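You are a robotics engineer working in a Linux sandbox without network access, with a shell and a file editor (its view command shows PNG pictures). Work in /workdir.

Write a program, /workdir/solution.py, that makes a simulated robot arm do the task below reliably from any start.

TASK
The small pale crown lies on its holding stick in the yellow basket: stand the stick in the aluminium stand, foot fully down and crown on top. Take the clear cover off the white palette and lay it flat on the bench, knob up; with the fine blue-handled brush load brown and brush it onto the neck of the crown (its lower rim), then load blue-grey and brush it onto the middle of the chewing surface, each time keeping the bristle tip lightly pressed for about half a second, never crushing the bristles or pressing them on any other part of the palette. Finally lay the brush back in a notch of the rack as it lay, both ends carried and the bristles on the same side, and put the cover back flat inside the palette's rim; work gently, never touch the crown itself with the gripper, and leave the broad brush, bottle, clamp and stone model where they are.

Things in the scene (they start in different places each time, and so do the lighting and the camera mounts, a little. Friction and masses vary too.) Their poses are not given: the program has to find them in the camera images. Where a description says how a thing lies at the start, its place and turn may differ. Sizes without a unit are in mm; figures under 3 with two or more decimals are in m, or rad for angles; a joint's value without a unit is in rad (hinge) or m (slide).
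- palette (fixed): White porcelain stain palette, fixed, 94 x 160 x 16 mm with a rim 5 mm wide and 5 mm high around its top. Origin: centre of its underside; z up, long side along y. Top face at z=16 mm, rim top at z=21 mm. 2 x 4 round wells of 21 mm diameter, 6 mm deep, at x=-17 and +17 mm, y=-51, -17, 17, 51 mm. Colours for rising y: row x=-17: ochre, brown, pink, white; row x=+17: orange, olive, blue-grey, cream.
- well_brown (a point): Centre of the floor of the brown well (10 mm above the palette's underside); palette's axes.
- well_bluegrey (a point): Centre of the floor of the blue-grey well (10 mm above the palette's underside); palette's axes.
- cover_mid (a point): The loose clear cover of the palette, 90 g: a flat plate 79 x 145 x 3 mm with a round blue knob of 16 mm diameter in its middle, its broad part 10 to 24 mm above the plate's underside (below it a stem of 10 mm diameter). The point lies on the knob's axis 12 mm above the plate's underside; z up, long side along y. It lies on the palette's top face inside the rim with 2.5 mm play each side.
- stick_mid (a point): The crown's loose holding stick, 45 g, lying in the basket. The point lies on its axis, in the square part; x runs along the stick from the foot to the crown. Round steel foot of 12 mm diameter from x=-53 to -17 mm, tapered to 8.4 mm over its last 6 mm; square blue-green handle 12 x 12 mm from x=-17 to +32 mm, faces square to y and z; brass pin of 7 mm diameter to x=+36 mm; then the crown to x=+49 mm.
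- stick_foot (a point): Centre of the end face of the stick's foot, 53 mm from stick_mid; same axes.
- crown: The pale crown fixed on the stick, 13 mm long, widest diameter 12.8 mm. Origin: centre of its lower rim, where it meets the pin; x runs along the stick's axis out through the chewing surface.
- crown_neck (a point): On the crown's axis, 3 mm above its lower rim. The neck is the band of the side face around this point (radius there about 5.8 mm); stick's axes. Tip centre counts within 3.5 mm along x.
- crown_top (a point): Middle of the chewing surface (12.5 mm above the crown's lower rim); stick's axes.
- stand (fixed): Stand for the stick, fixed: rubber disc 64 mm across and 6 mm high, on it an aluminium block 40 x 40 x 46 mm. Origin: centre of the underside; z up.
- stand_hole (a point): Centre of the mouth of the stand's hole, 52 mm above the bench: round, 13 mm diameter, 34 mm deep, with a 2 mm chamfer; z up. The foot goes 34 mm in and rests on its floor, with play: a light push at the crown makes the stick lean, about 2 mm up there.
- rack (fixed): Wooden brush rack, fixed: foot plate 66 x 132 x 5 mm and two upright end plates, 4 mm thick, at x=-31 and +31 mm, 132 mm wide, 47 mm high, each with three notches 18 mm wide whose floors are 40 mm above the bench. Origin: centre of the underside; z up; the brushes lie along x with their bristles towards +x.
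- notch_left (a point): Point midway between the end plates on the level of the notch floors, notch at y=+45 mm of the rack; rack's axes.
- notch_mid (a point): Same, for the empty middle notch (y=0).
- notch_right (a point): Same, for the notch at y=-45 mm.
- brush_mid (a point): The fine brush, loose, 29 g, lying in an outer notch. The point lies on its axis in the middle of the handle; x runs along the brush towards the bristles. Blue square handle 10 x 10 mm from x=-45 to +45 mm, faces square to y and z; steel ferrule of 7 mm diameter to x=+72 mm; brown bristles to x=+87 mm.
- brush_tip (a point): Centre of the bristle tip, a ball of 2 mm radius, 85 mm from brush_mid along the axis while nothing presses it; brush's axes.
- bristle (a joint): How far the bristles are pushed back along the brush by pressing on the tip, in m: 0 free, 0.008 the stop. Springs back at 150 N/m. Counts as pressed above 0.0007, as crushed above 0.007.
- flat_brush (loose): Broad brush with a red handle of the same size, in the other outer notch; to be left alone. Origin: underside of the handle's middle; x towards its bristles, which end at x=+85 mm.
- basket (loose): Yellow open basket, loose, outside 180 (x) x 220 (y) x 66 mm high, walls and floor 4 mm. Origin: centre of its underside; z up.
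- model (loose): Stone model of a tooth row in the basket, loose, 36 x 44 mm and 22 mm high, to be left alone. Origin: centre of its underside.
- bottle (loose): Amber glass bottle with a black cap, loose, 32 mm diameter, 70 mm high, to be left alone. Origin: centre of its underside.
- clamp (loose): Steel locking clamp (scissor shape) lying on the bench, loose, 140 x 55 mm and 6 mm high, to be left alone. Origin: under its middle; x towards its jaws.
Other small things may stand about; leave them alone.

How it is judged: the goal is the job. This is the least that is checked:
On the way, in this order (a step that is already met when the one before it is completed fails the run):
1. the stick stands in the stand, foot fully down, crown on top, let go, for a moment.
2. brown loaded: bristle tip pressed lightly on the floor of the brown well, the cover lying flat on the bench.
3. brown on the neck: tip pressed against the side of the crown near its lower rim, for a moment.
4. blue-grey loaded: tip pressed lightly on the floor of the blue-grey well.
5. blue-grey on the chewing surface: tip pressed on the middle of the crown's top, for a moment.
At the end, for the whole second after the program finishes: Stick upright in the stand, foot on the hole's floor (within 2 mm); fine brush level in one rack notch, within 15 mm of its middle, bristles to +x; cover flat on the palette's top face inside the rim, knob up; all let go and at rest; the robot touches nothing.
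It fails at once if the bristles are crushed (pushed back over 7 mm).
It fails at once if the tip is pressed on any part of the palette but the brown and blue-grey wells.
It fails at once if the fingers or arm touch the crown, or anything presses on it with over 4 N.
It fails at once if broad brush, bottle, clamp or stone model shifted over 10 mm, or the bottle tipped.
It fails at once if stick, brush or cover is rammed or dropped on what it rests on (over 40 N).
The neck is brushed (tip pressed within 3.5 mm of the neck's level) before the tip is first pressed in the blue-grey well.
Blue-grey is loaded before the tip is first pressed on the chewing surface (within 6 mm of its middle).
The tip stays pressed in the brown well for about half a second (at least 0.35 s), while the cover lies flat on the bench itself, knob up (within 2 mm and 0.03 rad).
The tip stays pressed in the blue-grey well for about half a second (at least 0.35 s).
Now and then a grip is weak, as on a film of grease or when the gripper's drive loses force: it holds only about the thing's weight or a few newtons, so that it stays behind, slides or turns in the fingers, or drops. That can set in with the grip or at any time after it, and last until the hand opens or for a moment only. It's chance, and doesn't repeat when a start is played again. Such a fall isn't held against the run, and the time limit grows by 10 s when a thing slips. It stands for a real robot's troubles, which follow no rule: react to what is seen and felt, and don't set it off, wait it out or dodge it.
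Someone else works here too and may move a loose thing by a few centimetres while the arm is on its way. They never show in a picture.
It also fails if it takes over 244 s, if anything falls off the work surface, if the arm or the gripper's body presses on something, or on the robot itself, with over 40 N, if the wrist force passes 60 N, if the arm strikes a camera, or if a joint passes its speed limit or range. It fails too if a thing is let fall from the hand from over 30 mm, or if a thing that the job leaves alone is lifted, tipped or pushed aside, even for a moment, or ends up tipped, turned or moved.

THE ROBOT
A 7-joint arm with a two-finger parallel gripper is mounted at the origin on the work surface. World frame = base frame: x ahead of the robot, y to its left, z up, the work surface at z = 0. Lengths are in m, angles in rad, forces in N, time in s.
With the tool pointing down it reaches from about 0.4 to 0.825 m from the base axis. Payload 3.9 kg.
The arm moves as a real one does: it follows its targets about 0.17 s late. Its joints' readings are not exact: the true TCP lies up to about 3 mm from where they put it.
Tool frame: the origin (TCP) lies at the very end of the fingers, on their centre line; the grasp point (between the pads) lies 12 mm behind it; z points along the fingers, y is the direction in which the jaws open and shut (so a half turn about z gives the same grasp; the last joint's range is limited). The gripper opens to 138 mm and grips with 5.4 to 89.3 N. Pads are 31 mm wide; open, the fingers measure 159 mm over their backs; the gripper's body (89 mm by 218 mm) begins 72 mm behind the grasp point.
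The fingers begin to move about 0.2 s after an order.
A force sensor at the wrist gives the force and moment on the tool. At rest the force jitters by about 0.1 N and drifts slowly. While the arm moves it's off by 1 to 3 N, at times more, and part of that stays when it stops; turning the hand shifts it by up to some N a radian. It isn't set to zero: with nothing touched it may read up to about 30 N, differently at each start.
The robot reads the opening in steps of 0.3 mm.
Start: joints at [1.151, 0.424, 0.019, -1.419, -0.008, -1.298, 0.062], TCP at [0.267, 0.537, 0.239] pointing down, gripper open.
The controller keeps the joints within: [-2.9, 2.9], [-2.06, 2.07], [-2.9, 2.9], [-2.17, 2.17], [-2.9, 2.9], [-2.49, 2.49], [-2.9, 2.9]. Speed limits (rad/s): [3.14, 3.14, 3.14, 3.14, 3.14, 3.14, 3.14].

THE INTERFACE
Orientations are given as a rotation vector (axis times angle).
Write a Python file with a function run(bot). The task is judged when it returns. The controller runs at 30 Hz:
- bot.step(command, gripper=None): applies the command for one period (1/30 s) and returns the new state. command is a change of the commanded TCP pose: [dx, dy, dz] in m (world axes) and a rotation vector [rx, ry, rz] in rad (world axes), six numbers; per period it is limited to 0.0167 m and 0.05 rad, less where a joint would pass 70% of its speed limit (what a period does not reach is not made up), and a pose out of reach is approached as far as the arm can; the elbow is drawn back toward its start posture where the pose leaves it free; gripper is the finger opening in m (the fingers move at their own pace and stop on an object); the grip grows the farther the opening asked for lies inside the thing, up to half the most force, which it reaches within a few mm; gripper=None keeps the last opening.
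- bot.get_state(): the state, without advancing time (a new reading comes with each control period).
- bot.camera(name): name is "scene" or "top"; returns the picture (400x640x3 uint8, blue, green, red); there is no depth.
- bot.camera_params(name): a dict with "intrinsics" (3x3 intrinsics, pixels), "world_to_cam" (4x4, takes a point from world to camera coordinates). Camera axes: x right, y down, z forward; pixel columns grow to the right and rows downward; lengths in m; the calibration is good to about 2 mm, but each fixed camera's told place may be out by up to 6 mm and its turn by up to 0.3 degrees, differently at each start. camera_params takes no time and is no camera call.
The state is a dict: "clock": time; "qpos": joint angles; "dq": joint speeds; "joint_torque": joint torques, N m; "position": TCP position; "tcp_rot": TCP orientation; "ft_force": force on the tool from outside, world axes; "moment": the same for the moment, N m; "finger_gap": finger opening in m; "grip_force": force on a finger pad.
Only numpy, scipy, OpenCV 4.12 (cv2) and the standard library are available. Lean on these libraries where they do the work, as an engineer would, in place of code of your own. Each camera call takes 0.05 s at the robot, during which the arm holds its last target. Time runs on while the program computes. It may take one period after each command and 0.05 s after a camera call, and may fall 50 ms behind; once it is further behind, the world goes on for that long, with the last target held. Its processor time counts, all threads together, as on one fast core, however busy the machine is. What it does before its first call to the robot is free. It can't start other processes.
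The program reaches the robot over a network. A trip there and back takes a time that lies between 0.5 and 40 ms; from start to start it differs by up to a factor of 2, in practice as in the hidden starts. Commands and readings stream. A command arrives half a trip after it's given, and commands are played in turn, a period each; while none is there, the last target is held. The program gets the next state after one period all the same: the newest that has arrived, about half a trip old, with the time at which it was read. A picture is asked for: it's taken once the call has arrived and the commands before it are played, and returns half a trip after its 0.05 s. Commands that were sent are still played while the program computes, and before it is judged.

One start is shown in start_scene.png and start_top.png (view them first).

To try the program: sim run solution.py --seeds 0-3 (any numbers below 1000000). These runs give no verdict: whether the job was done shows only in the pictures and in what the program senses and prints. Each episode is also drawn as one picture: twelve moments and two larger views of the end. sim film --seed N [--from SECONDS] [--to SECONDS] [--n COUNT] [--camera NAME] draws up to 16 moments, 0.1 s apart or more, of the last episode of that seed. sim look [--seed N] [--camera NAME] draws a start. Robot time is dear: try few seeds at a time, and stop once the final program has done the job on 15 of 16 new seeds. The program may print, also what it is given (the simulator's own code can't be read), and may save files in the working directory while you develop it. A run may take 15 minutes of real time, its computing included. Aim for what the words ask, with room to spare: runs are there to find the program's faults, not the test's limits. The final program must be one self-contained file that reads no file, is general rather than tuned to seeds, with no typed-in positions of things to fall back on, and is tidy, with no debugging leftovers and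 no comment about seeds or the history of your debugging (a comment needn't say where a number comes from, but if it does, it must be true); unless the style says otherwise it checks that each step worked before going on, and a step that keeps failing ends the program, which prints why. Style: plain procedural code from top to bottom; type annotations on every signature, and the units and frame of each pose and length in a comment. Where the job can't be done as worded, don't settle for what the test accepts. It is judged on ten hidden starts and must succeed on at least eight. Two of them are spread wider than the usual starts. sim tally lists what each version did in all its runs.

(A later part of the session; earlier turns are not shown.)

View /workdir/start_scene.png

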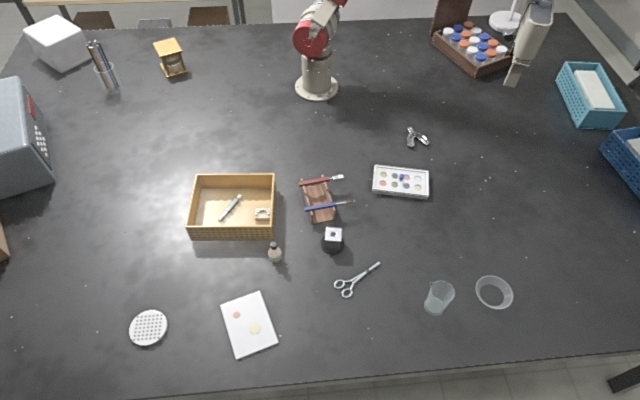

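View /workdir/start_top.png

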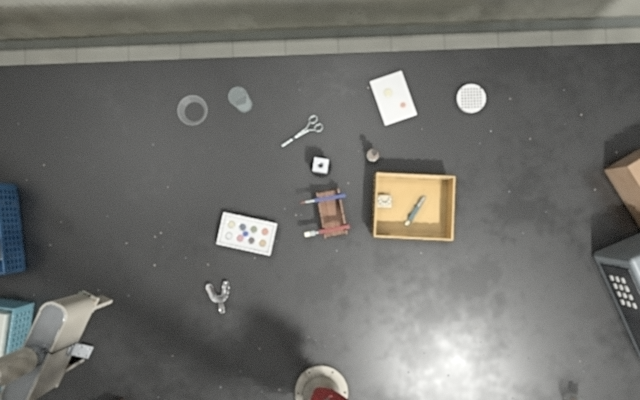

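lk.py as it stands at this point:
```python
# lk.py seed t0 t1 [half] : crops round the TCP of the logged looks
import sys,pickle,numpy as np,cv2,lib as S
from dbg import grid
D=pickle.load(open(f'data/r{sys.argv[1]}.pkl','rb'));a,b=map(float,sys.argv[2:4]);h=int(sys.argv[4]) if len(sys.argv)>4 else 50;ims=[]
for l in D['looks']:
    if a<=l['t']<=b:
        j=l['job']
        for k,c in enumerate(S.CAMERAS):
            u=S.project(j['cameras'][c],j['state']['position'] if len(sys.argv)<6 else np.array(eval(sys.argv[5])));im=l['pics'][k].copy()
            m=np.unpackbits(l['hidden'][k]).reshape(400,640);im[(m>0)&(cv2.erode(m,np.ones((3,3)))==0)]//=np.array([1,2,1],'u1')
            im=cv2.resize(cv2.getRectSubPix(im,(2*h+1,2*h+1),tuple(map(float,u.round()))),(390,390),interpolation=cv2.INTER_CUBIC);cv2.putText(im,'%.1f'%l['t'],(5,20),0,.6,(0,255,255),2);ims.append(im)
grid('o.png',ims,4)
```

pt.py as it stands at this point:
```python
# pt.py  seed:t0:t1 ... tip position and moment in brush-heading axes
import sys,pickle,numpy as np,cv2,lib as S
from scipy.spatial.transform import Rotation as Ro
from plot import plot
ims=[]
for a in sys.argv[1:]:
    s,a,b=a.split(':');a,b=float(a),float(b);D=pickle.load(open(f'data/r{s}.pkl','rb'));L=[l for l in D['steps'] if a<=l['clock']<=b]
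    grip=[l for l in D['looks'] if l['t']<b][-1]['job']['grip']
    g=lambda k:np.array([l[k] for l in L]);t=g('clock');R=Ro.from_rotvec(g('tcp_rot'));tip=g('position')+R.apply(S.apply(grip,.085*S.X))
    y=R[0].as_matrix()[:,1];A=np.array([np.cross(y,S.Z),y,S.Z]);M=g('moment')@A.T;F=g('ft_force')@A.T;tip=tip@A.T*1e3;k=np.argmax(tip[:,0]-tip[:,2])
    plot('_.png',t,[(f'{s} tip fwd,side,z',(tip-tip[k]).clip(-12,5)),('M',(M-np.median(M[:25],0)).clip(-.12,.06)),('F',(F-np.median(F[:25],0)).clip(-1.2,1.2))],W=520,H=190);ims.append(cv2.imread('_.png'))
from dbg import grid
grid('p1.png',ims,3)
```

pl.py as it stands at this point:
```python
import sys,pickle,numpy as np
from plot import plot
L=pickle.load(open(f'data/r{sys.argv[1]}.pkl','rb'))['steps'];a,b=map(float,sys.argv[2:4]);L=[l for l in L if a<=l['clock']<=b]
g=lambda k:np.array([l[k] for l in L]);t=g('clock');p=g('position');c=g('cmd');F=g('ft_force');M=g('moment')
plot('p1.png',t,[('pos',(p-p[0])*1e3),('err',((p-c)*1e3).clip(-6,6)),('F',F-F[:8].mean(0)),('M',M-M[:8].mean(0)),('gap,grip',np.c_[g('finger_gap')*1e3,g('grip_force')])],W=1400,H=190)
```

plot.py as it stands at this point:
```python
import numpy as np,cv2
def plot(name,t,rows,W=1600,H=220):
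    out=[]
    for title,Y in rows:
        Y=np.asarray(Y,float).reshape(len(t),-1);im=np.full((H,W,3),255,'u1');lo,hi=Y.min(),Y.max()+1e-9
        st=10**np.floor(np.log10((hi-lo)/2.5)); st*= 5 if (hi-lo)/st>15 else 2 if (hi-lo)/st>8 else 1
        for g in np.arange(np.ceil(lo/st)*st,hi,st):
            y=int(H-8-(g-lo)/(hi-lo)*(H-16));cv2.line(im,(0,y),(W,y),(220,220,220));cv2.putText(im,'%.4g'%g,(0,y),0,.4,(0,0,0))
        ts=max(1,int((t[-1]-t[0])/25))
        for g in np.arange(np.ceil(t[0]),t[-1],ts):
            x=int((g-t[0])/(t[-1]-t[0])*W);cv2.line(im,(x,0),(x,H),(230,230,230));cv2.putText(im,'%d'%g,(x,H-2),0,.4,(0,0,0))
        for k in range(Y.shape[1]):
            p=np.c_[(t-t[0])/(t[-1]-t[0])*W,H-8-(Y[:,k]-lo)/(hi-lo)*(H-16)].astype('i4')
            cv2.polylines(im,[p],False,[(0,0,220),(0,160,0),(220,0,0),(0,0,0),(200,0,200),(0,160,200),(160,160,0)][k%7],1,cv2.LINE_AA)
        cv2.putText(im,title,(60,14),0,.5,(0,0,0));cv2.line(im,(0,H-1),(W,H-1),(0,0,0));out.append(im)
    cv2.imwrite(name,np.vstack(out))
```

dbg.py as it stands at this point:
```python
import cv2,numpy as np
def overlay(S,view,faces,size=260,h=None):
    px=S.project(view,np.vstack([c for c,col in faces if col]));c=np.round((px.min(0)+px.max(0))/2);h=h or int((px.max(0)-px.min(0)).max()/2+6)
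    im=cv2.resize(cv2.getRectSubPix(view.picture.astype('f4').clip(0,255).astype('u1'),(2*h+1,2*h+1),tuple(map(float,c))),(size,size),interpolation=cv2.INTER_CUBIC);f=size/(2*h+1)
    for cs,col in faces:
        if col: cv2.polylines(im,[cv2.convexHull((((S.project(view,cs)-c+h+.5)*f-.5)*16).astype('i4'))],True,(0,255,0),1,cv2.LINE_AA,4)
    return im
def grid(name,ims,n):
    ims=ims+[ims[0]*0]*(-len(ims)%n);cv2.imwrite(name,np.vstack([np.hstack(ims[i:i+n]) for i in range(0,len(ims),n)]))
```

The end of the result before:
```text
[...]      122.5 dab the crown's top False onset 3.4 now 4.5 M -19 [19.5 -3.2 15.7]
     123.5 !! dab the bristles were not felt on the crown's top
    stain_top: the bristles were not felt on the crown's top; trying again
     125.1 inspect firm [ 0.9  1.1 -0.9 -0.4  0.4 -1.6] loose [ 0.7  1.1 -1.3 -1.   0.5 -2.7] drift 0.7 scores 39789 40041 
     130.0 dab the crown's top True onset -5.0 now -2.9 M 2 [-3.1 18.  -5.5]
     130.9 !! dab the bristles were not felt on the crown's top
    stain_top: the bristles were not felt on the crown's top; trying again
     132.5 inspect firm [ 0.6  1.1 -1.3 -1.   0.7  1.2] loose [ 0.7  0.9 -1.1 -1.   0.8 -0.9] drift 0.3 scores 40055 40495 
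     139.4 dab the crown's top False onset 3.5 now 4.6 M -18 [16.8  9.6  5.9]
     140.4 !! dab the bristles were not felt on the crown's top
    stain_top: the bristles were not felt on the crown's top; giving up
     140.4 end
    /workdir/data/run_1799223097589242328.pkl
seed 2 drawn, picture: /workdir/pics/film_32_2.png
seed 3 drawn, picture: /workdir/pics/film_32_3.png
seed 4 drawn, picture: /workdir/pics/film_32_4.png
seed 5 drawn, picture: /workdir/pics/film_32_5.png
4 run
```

```bash
cd /workdir; python3 lk.py 4 26 39 28 "(.66,-.025,.08)"; cp o.png o1.png; python3 lk.py 5 105 116 35; python3 -c "
import cv2,numpy as np;cv2.imwrite('o.png',np.vstack([cv2.imread('o1.png'),cv2.imread('o.png')]))"; python3 pt.py 5:88:92.2 5:99.5:103 5:110.5:113.8 5:118:123 2:89:93.6 3:91:94.8; mv p1.png p2.png; python3 pl.py 4 26.5 35
```

View /workdir/o.png

View /workdir/p2.png

View /workdir/p1.png

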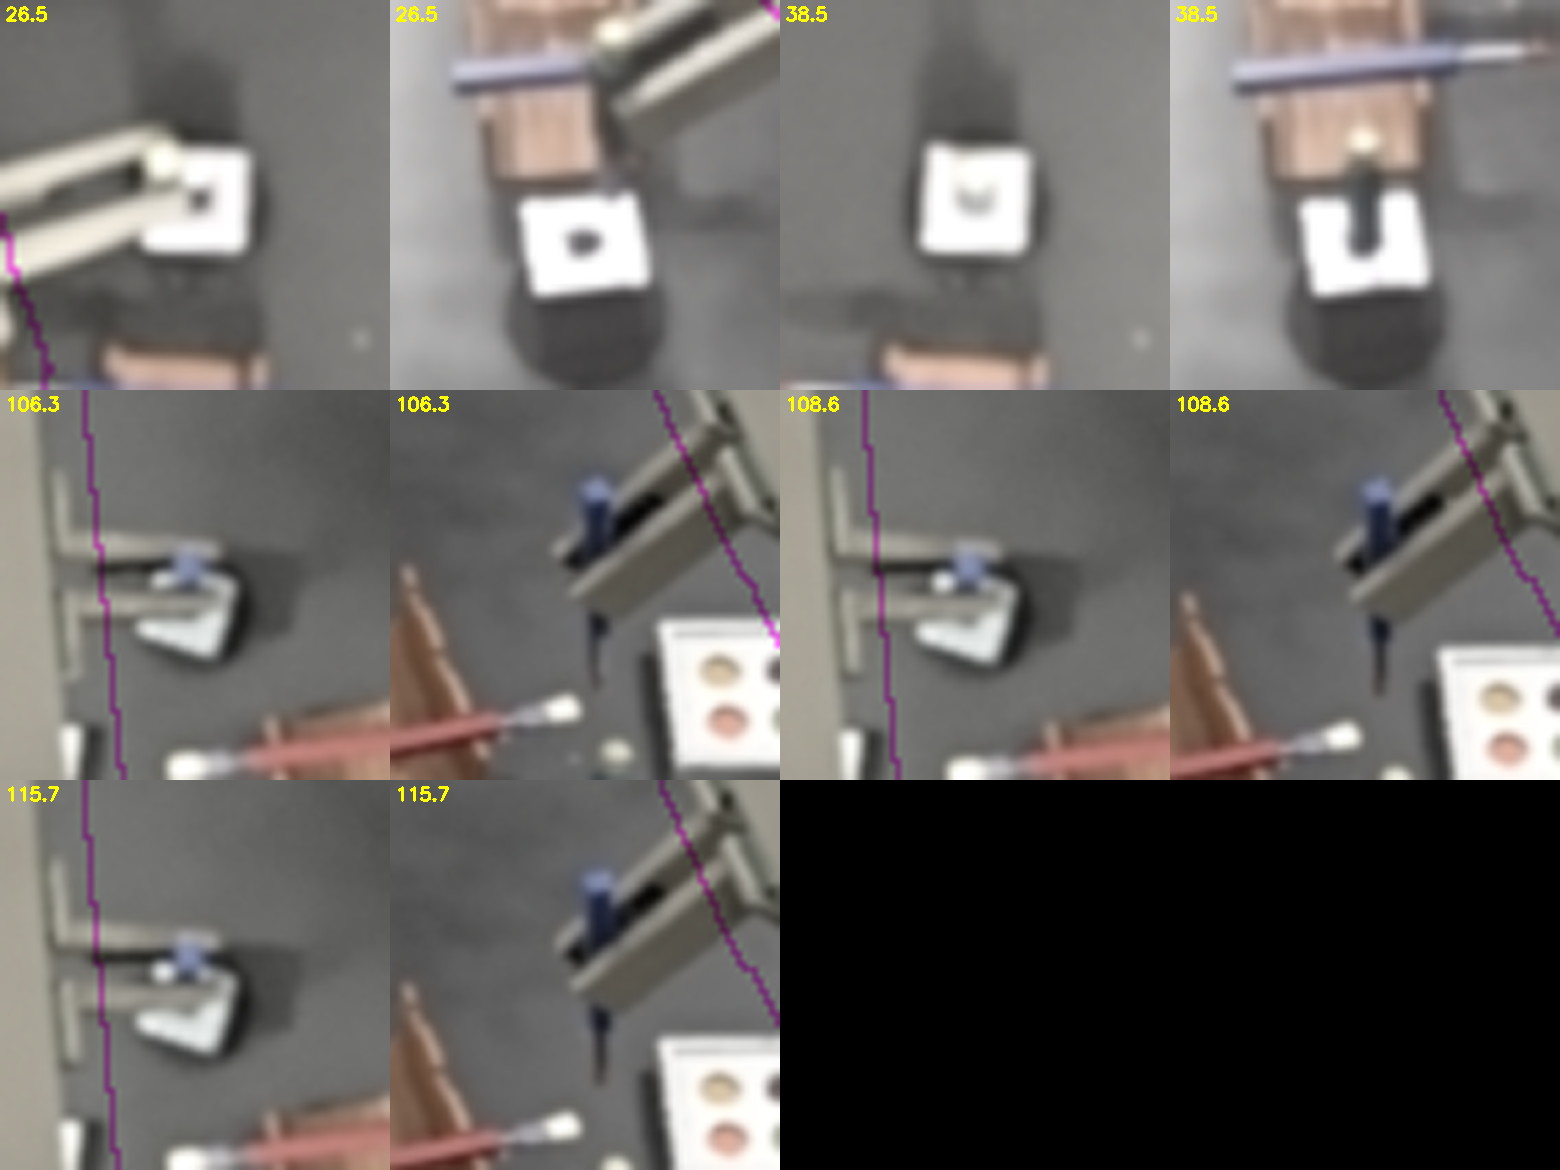

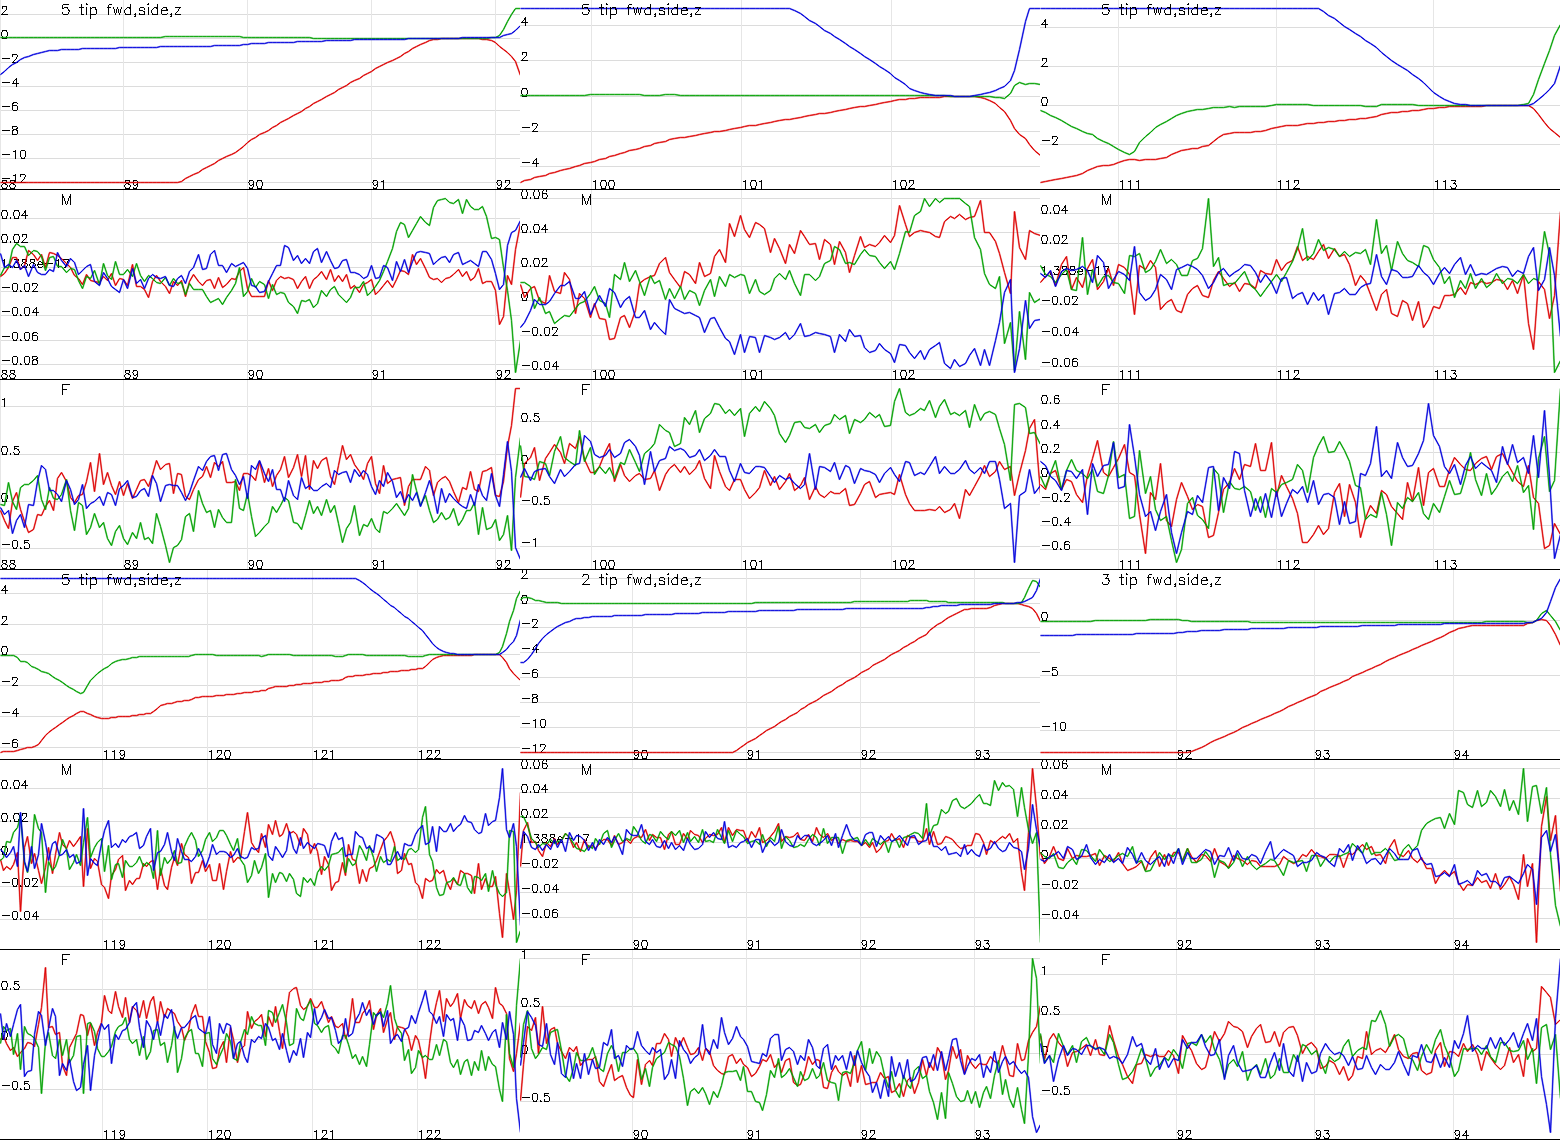

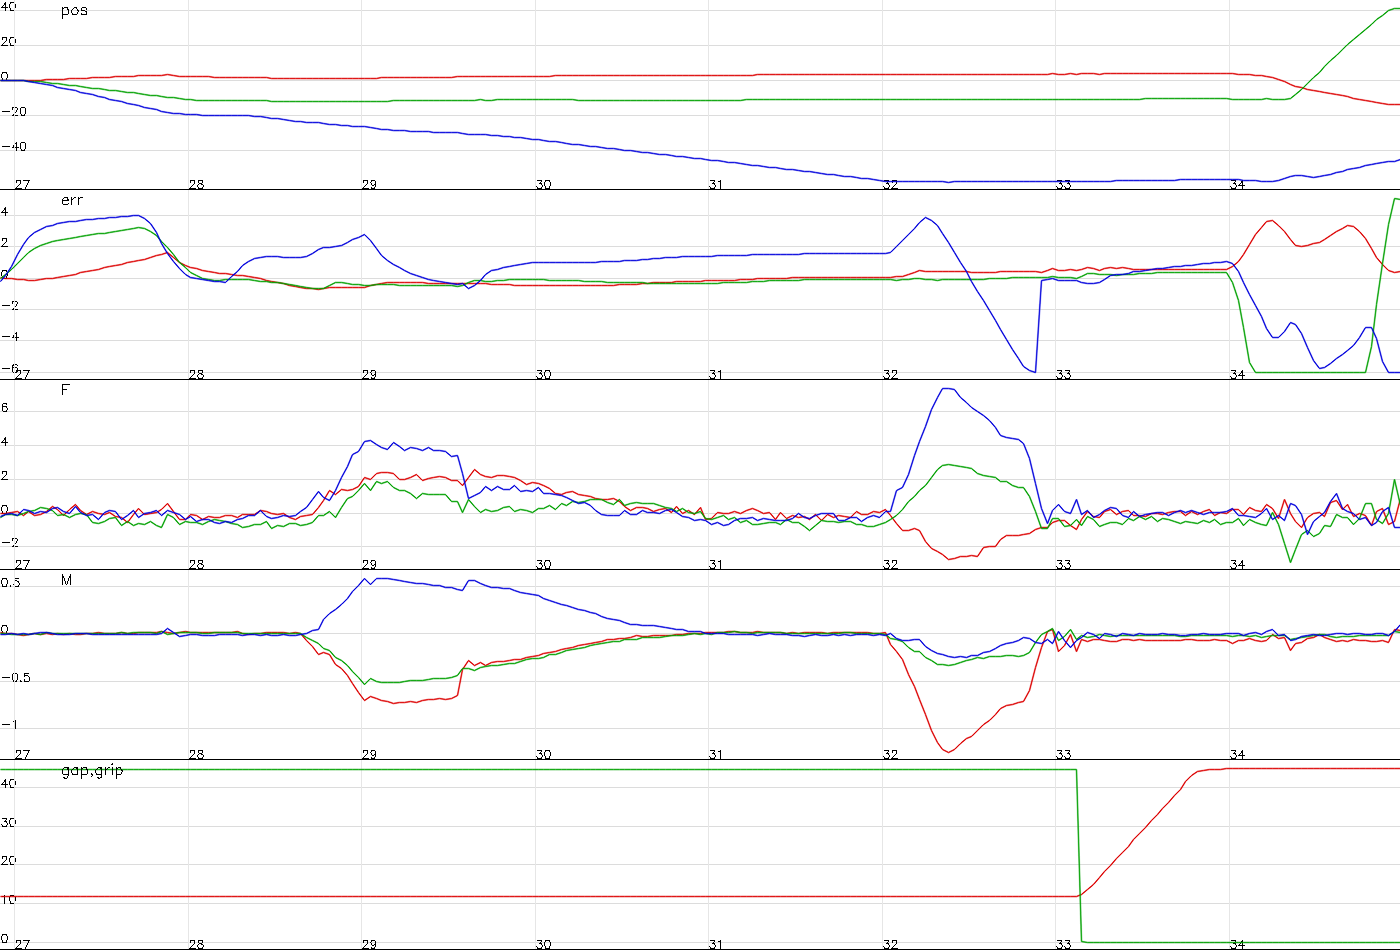

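```bash
cd /workdir; cat > a3.py <<'E'
import pickle,numpy as np,sys
from scipy.spatial.transform import Rotation as Ro
from scipy.ndimage import uniform_filter1d as uf,median_filter as mf
np.set_printoptions(precision=3,suppress=True,linewidth=200)
for s in sys.argv[1:]:
    D=pickle.load(open(f'data/r{s}.pkl','rb'));L=D['steps'];g=lambda k:np.array([l[k] for l in L]);t=g('clock');R=Ro.from_rotvec(g('tcp_rot'))
    F=R.inv().apply(g('ft_force'));Fw=g('ft_force');Mw=g('moment');X=[];Y=[];seg=[]
    for te,e in D['events']:
        if e.startswith('dab'):
            i=np.where((t>te-3.6)&(t<te-1.1))[0];r=R[i[0]].inv();f=r.apply(Fw[i]);m=r.apply(Mw[i]);seg.append((f,m))
            X.append(uf(f-f.mean(0),7,0));Y.append(uf(m-m.mean(0),7,0))
    X=np.vstack(X);Y=np.vstack(Y);A=np.linalg.lstsq(X,Y,rcond=None)[0]
    print(s,'F sd',X.std(0),'M sd',Y.std(0),'after',(Y-X@A).std(0));print(A.T)
    for k in(1,2,4,8,16,32): print(k,np.sqrt(np.mean([((m[k:]-m[:-k])**2).mean(0) for f,m in seg],0))*1e3,np.sqrt(np.mean([((f[k:]-f[:-k])**2).mean(0) for f,m in seg],0)))
E
python3 a3.py 2 3 5; python3 pl.py 5 114.5 126
```

View /workdir/p1.png

```text
2 F sd [0.114 0.138 0.123] M sd [0.003 0.002 0.002] after [0.001 0.002 0.002]
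[[ 0.006  0.01   0.014]
 [-0.005  0.006 -0.002]
 [-0.007 -0.003 -0.002]]
1 [6.469 5.924 6.097] [0.154 0.151 0.162]
2 [6.334 5.816 6.185] [0.188 0.182 0.197]
4 [6.754 6.285 6.38 ] [0.217 0.225 0.206]
8 [6.575 6.261 6.223] [0.261 0.252 0.232]
16 [7.804 6.503 6.134] [0.255 0.266 0.268]
32 [7.319 6.912 6.3  ] [0.272 0.285 0.248]
3 F sd [0.107 0.149 0.149] M sd [0.002 0.002 0.002] after [0.002 0.002 0.002]
[[-0.002 -0.011 -0.001]
 [ 0.002  0.003 -0.008]
 [-0.     0.006 -0.   ]]
1 [9.002 6.171 5.342] [0.159 0.165 0.16 ]
2 [9.377 6.453 5.808] [0.184 0.193 0.191]
4 [8.979 6.922 5.46 ] [0.216 0.223 0.225]
8 [8.192 7.099 5.68 ] [0.236 0.243 0.244]
16 [10.059  7.089  5.819] [0.238 0.281 0.279]
32 [8.778 7.278 5.752] [0.239 0.321 0.314]
5 F sd [0.135 0.155 0.13 ] M sd [0.01  0.008 0.006] after [0.005 0.004 0.003]
[[ 0.005 -0.057 -0.03 ]
 [ 0.053 -0.003  0.01 ]
 [ 0.027 -0.026 -0.004]]
1 [10.013  9.789  6.533] [0.17  0.181 0.161]
2 [11.459 10.486  6.9  ] [0.197 0.21  0.191]
4 [12.785 12.218  7.795] [0.219 0.227 0.218]
8 [15.17  13.975  9.56 ] [0.253 0.25  0.246]
16 [18.05  16.485 11.265] [0.285 0.301 0.273]
32 [21.047 17.465 11.044] [0.301 0.334 0.308]
```

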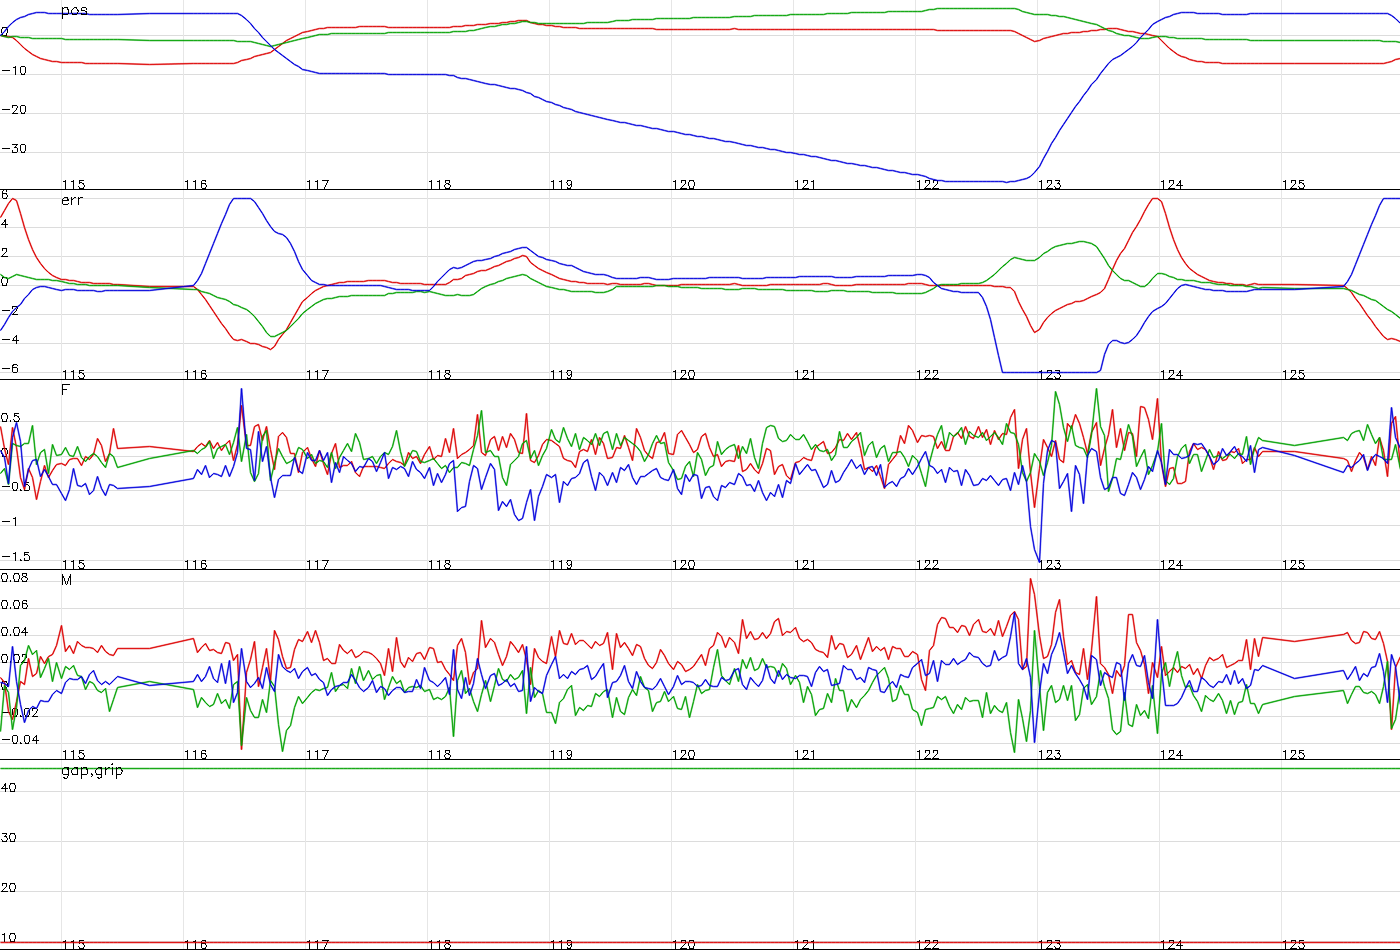

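```bash
cd /workdir; cat > a4.py <<'E'
import pickle,numpy as np,sys,cv2
from scipy.spatial.transform import Rotation as Ro
from scipy.ndimage import uniform_filter1d as uf,median_filter as mf
from scipy.optimize import least_squares
from plot import plot
from dbg import grid
np.set_printoptions(precision=3,suppress=True,linewidth=200)
ims=[]
def fit(f,m): return least_squares(lambda r:(m-np.cross(r,f)).ravel(),np.zeros(3),loss='soft_l1',f_scale=.005).x
for s in sys.argv[1:]:
    D=pickle.load(open(f'data/r{s}.pkl','rb'));L=D['steps'];g=lambda k:np.array([l[k] for l in L]);t=g('clock');R=Ro.from_rotvec(g('tcp_rot'))
    Fw=g('ft_force');Mw=g('moment');segs=[]
    for te,e in D['events']:
        if e.startswith('dab'):
            i=np.where((t>te-3.6)&(t<te-1.2))[0];r=R[i[0]].inv();f=r.apply(Fw[i]);m=r.apply(Mw[i]);f-=f.mean(0);m-=m.mean(0);segs.append((f,m))
            print(s,e[:22],fit(f,m),fit(uf(f,5,0),uf(m,5,0)),fit(np.diff(f,axis=0),np.diff(m,axis=0)))
    rr=fit(*[np.vstack([uf(x[k],5,0) for x in segs]) for k in(0,1)])
    for te,e in [x for x in D['events'] if x[1].startswith('dab')][:6]:
        i=np.where((t>te-3.6)&(t<te))[0];r=R[i[0]].inv();f=r.apply(Fw[i]);m=r.apply(Mw[i]);c=m-np.cross(rr,f)
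        if s=='5':
            plot('_.png',t[i],[(e[:22],np.c_[(m-m[:60].mean(0))[:,1],(c-c[:60].mean(0))[:,1]])],W=520,H=250);ims.append(cv2.imread('_.png'))
grid('p1.png',ims,3)
E
python3 a4.py 2 3 5
```

View /workdir/p1.png

```text
2 dab the brown well Tru [-0.001  0.009 -0.005] [-0.     0.012 -0.007] [-0.006  0.002 -0.002]
2 dab the crown's neck F [ 0.002  0.014 -0.008] [ 0.001  0.015 -0.009] [0.008 0.009 0.002]
2 dab the blue-grey well [ 0.     0.005 -0.004] [ 0.001  0.008 -0.005] [-0.002  0.005 -0.002]
2 dab the crown's top Tr [ 0.001  0.006 -0.004] [-0.     0.005 -0.006] [-0.001  0.008 -0.003]
3 dab the brown well Tru [0.005 0.001 0.009] [0.006 0.001 0.012] [0.001 0.002 0.006]
3 dab the crown's neck T [0.003 0.003 0.008] [0.006 0.    0.01 ] [-0.004  0.007  0.008]
3 dab the blue-grey well [ 0.003 -0.001  0.005] [ 0.004 -0.001  0.004] [ 0.    -0.001  0.004]
3 dab the crown's top Tr [ 0.006 -0.002  0.009] [ 0.007 -0.003  0.007] [ 0.002 -0.004  0.014]
5 dab the brown well Tru [-0.013 -0.016  0.034] [-0.006 -0.02   0.047] [-0.011 -0.004  0.012]
5 dab the crown's neck T [-0.012 -0.015  0.04 ] [-0.017 -0.024  0.051] [-0.002 -0.003  0.01 ]
5 dab the blue-grey well [-0.018 -0.028  0.039] [-0.024 -0.043  0.048] [-0.008 -0.001  0.006]
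5 dab the crown's top Tr [-0.019 -0.014  0.032] [-0.025 -0.021  0.045] [-0.004 -0.006  0.01 ]
5 dab the crown's top Fa [-0.014 -0.021  0.038] [-0.017 -0.03   0.051] [ 0.005 -0.003  0.02 ]
5 dab the crown's top Tr [-0.011 -0.006  0.048] [-0.016 -0.01   0.055] [ 0.001 -0.006  0.027]
5 dab the crown's top Fa [-0.012 -0.016  0.042] [-0.019 -0.03   0.058] [-0.006  0.001  0.022]
```

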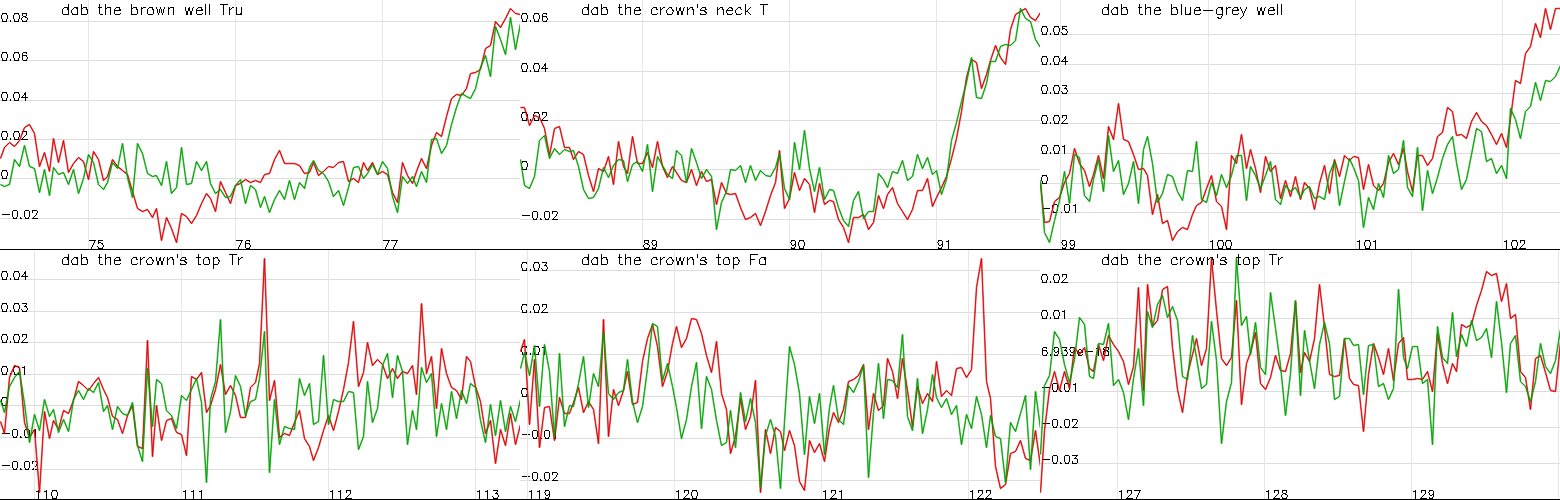

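```bash
cd /workdir; cat > rep.py <<'E'
import pickle,numpy as np,cv2,lib as S
from dbg import *
cv2.setNumThreads(1);np.set_printoptions(precision=1,suppress=True,linewidth=200)
S.note=print
def load(s): return pickle.load(open(f'data/r{s}.pkl','rb'))
def restore(l):
    j=S.Job(**l['job']);j.held={None:None,'stick':S.THE_STICK,'brush':S.THE_BRUSH,'cover':S.THE_COVER}[j.held];V=[]
    for k,c in enumerate(S.CAMERAS):
        p=l['pics'][k].astype('f4');V.append(S.View(**vars(j.cameras[c]),picture=p,hidden=np.unpackbits(l['hidden'][k]).reshape(400,640)>0,backdrop=l['back'][k].astype('f4') if l['back'] else p*0))
    return j,V
E
cat > t6.py <<'E'
from rep import *
ims=[]
for s,t in((2,86),(3,87.4),(5,85.1)):
    l=min(load(s)['looks'],key=lambda l:abs(l['t']-t));j,V=restore(l);_,e=S.inspect_rod(j,V)
    for v in V:
      for T in(S.tcp(j),S.shifted(S.tcp(j),e)):
        f=S.in_fingers(S.placed(S.BRUSH,T@j.grip,v.eye),T,.01,v.eye);ims.append(overlay(S,v,f,400,36))
grid('o.png',ims,4)
E
OMP_NUM_THREADS=1 python3 t6.py
```

View /workdir/o.png

```text
inspect firm [ 0.5  1.2 -0.4  1.6  1.7 -8.3] loose [  0.5   1.4  -1.2   1.8   0.6 -53.2] drift 3.5 scores 29542 29850 
inspect firm [-0.8 -3.9  0.5  1.2  0.2  0.4] loose [-0.8 -4.   0.4  1.3  0.6  3.3] drift 0.5 scores 40435 40486 
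inspect firm [ 0.4 -1.3 -0.1  1.6  0.3 -5.2] loose [  0.4  -1.6  -0.3   2.2  -1.8 -51.6] drift 4.6 scores 21738 21783
```

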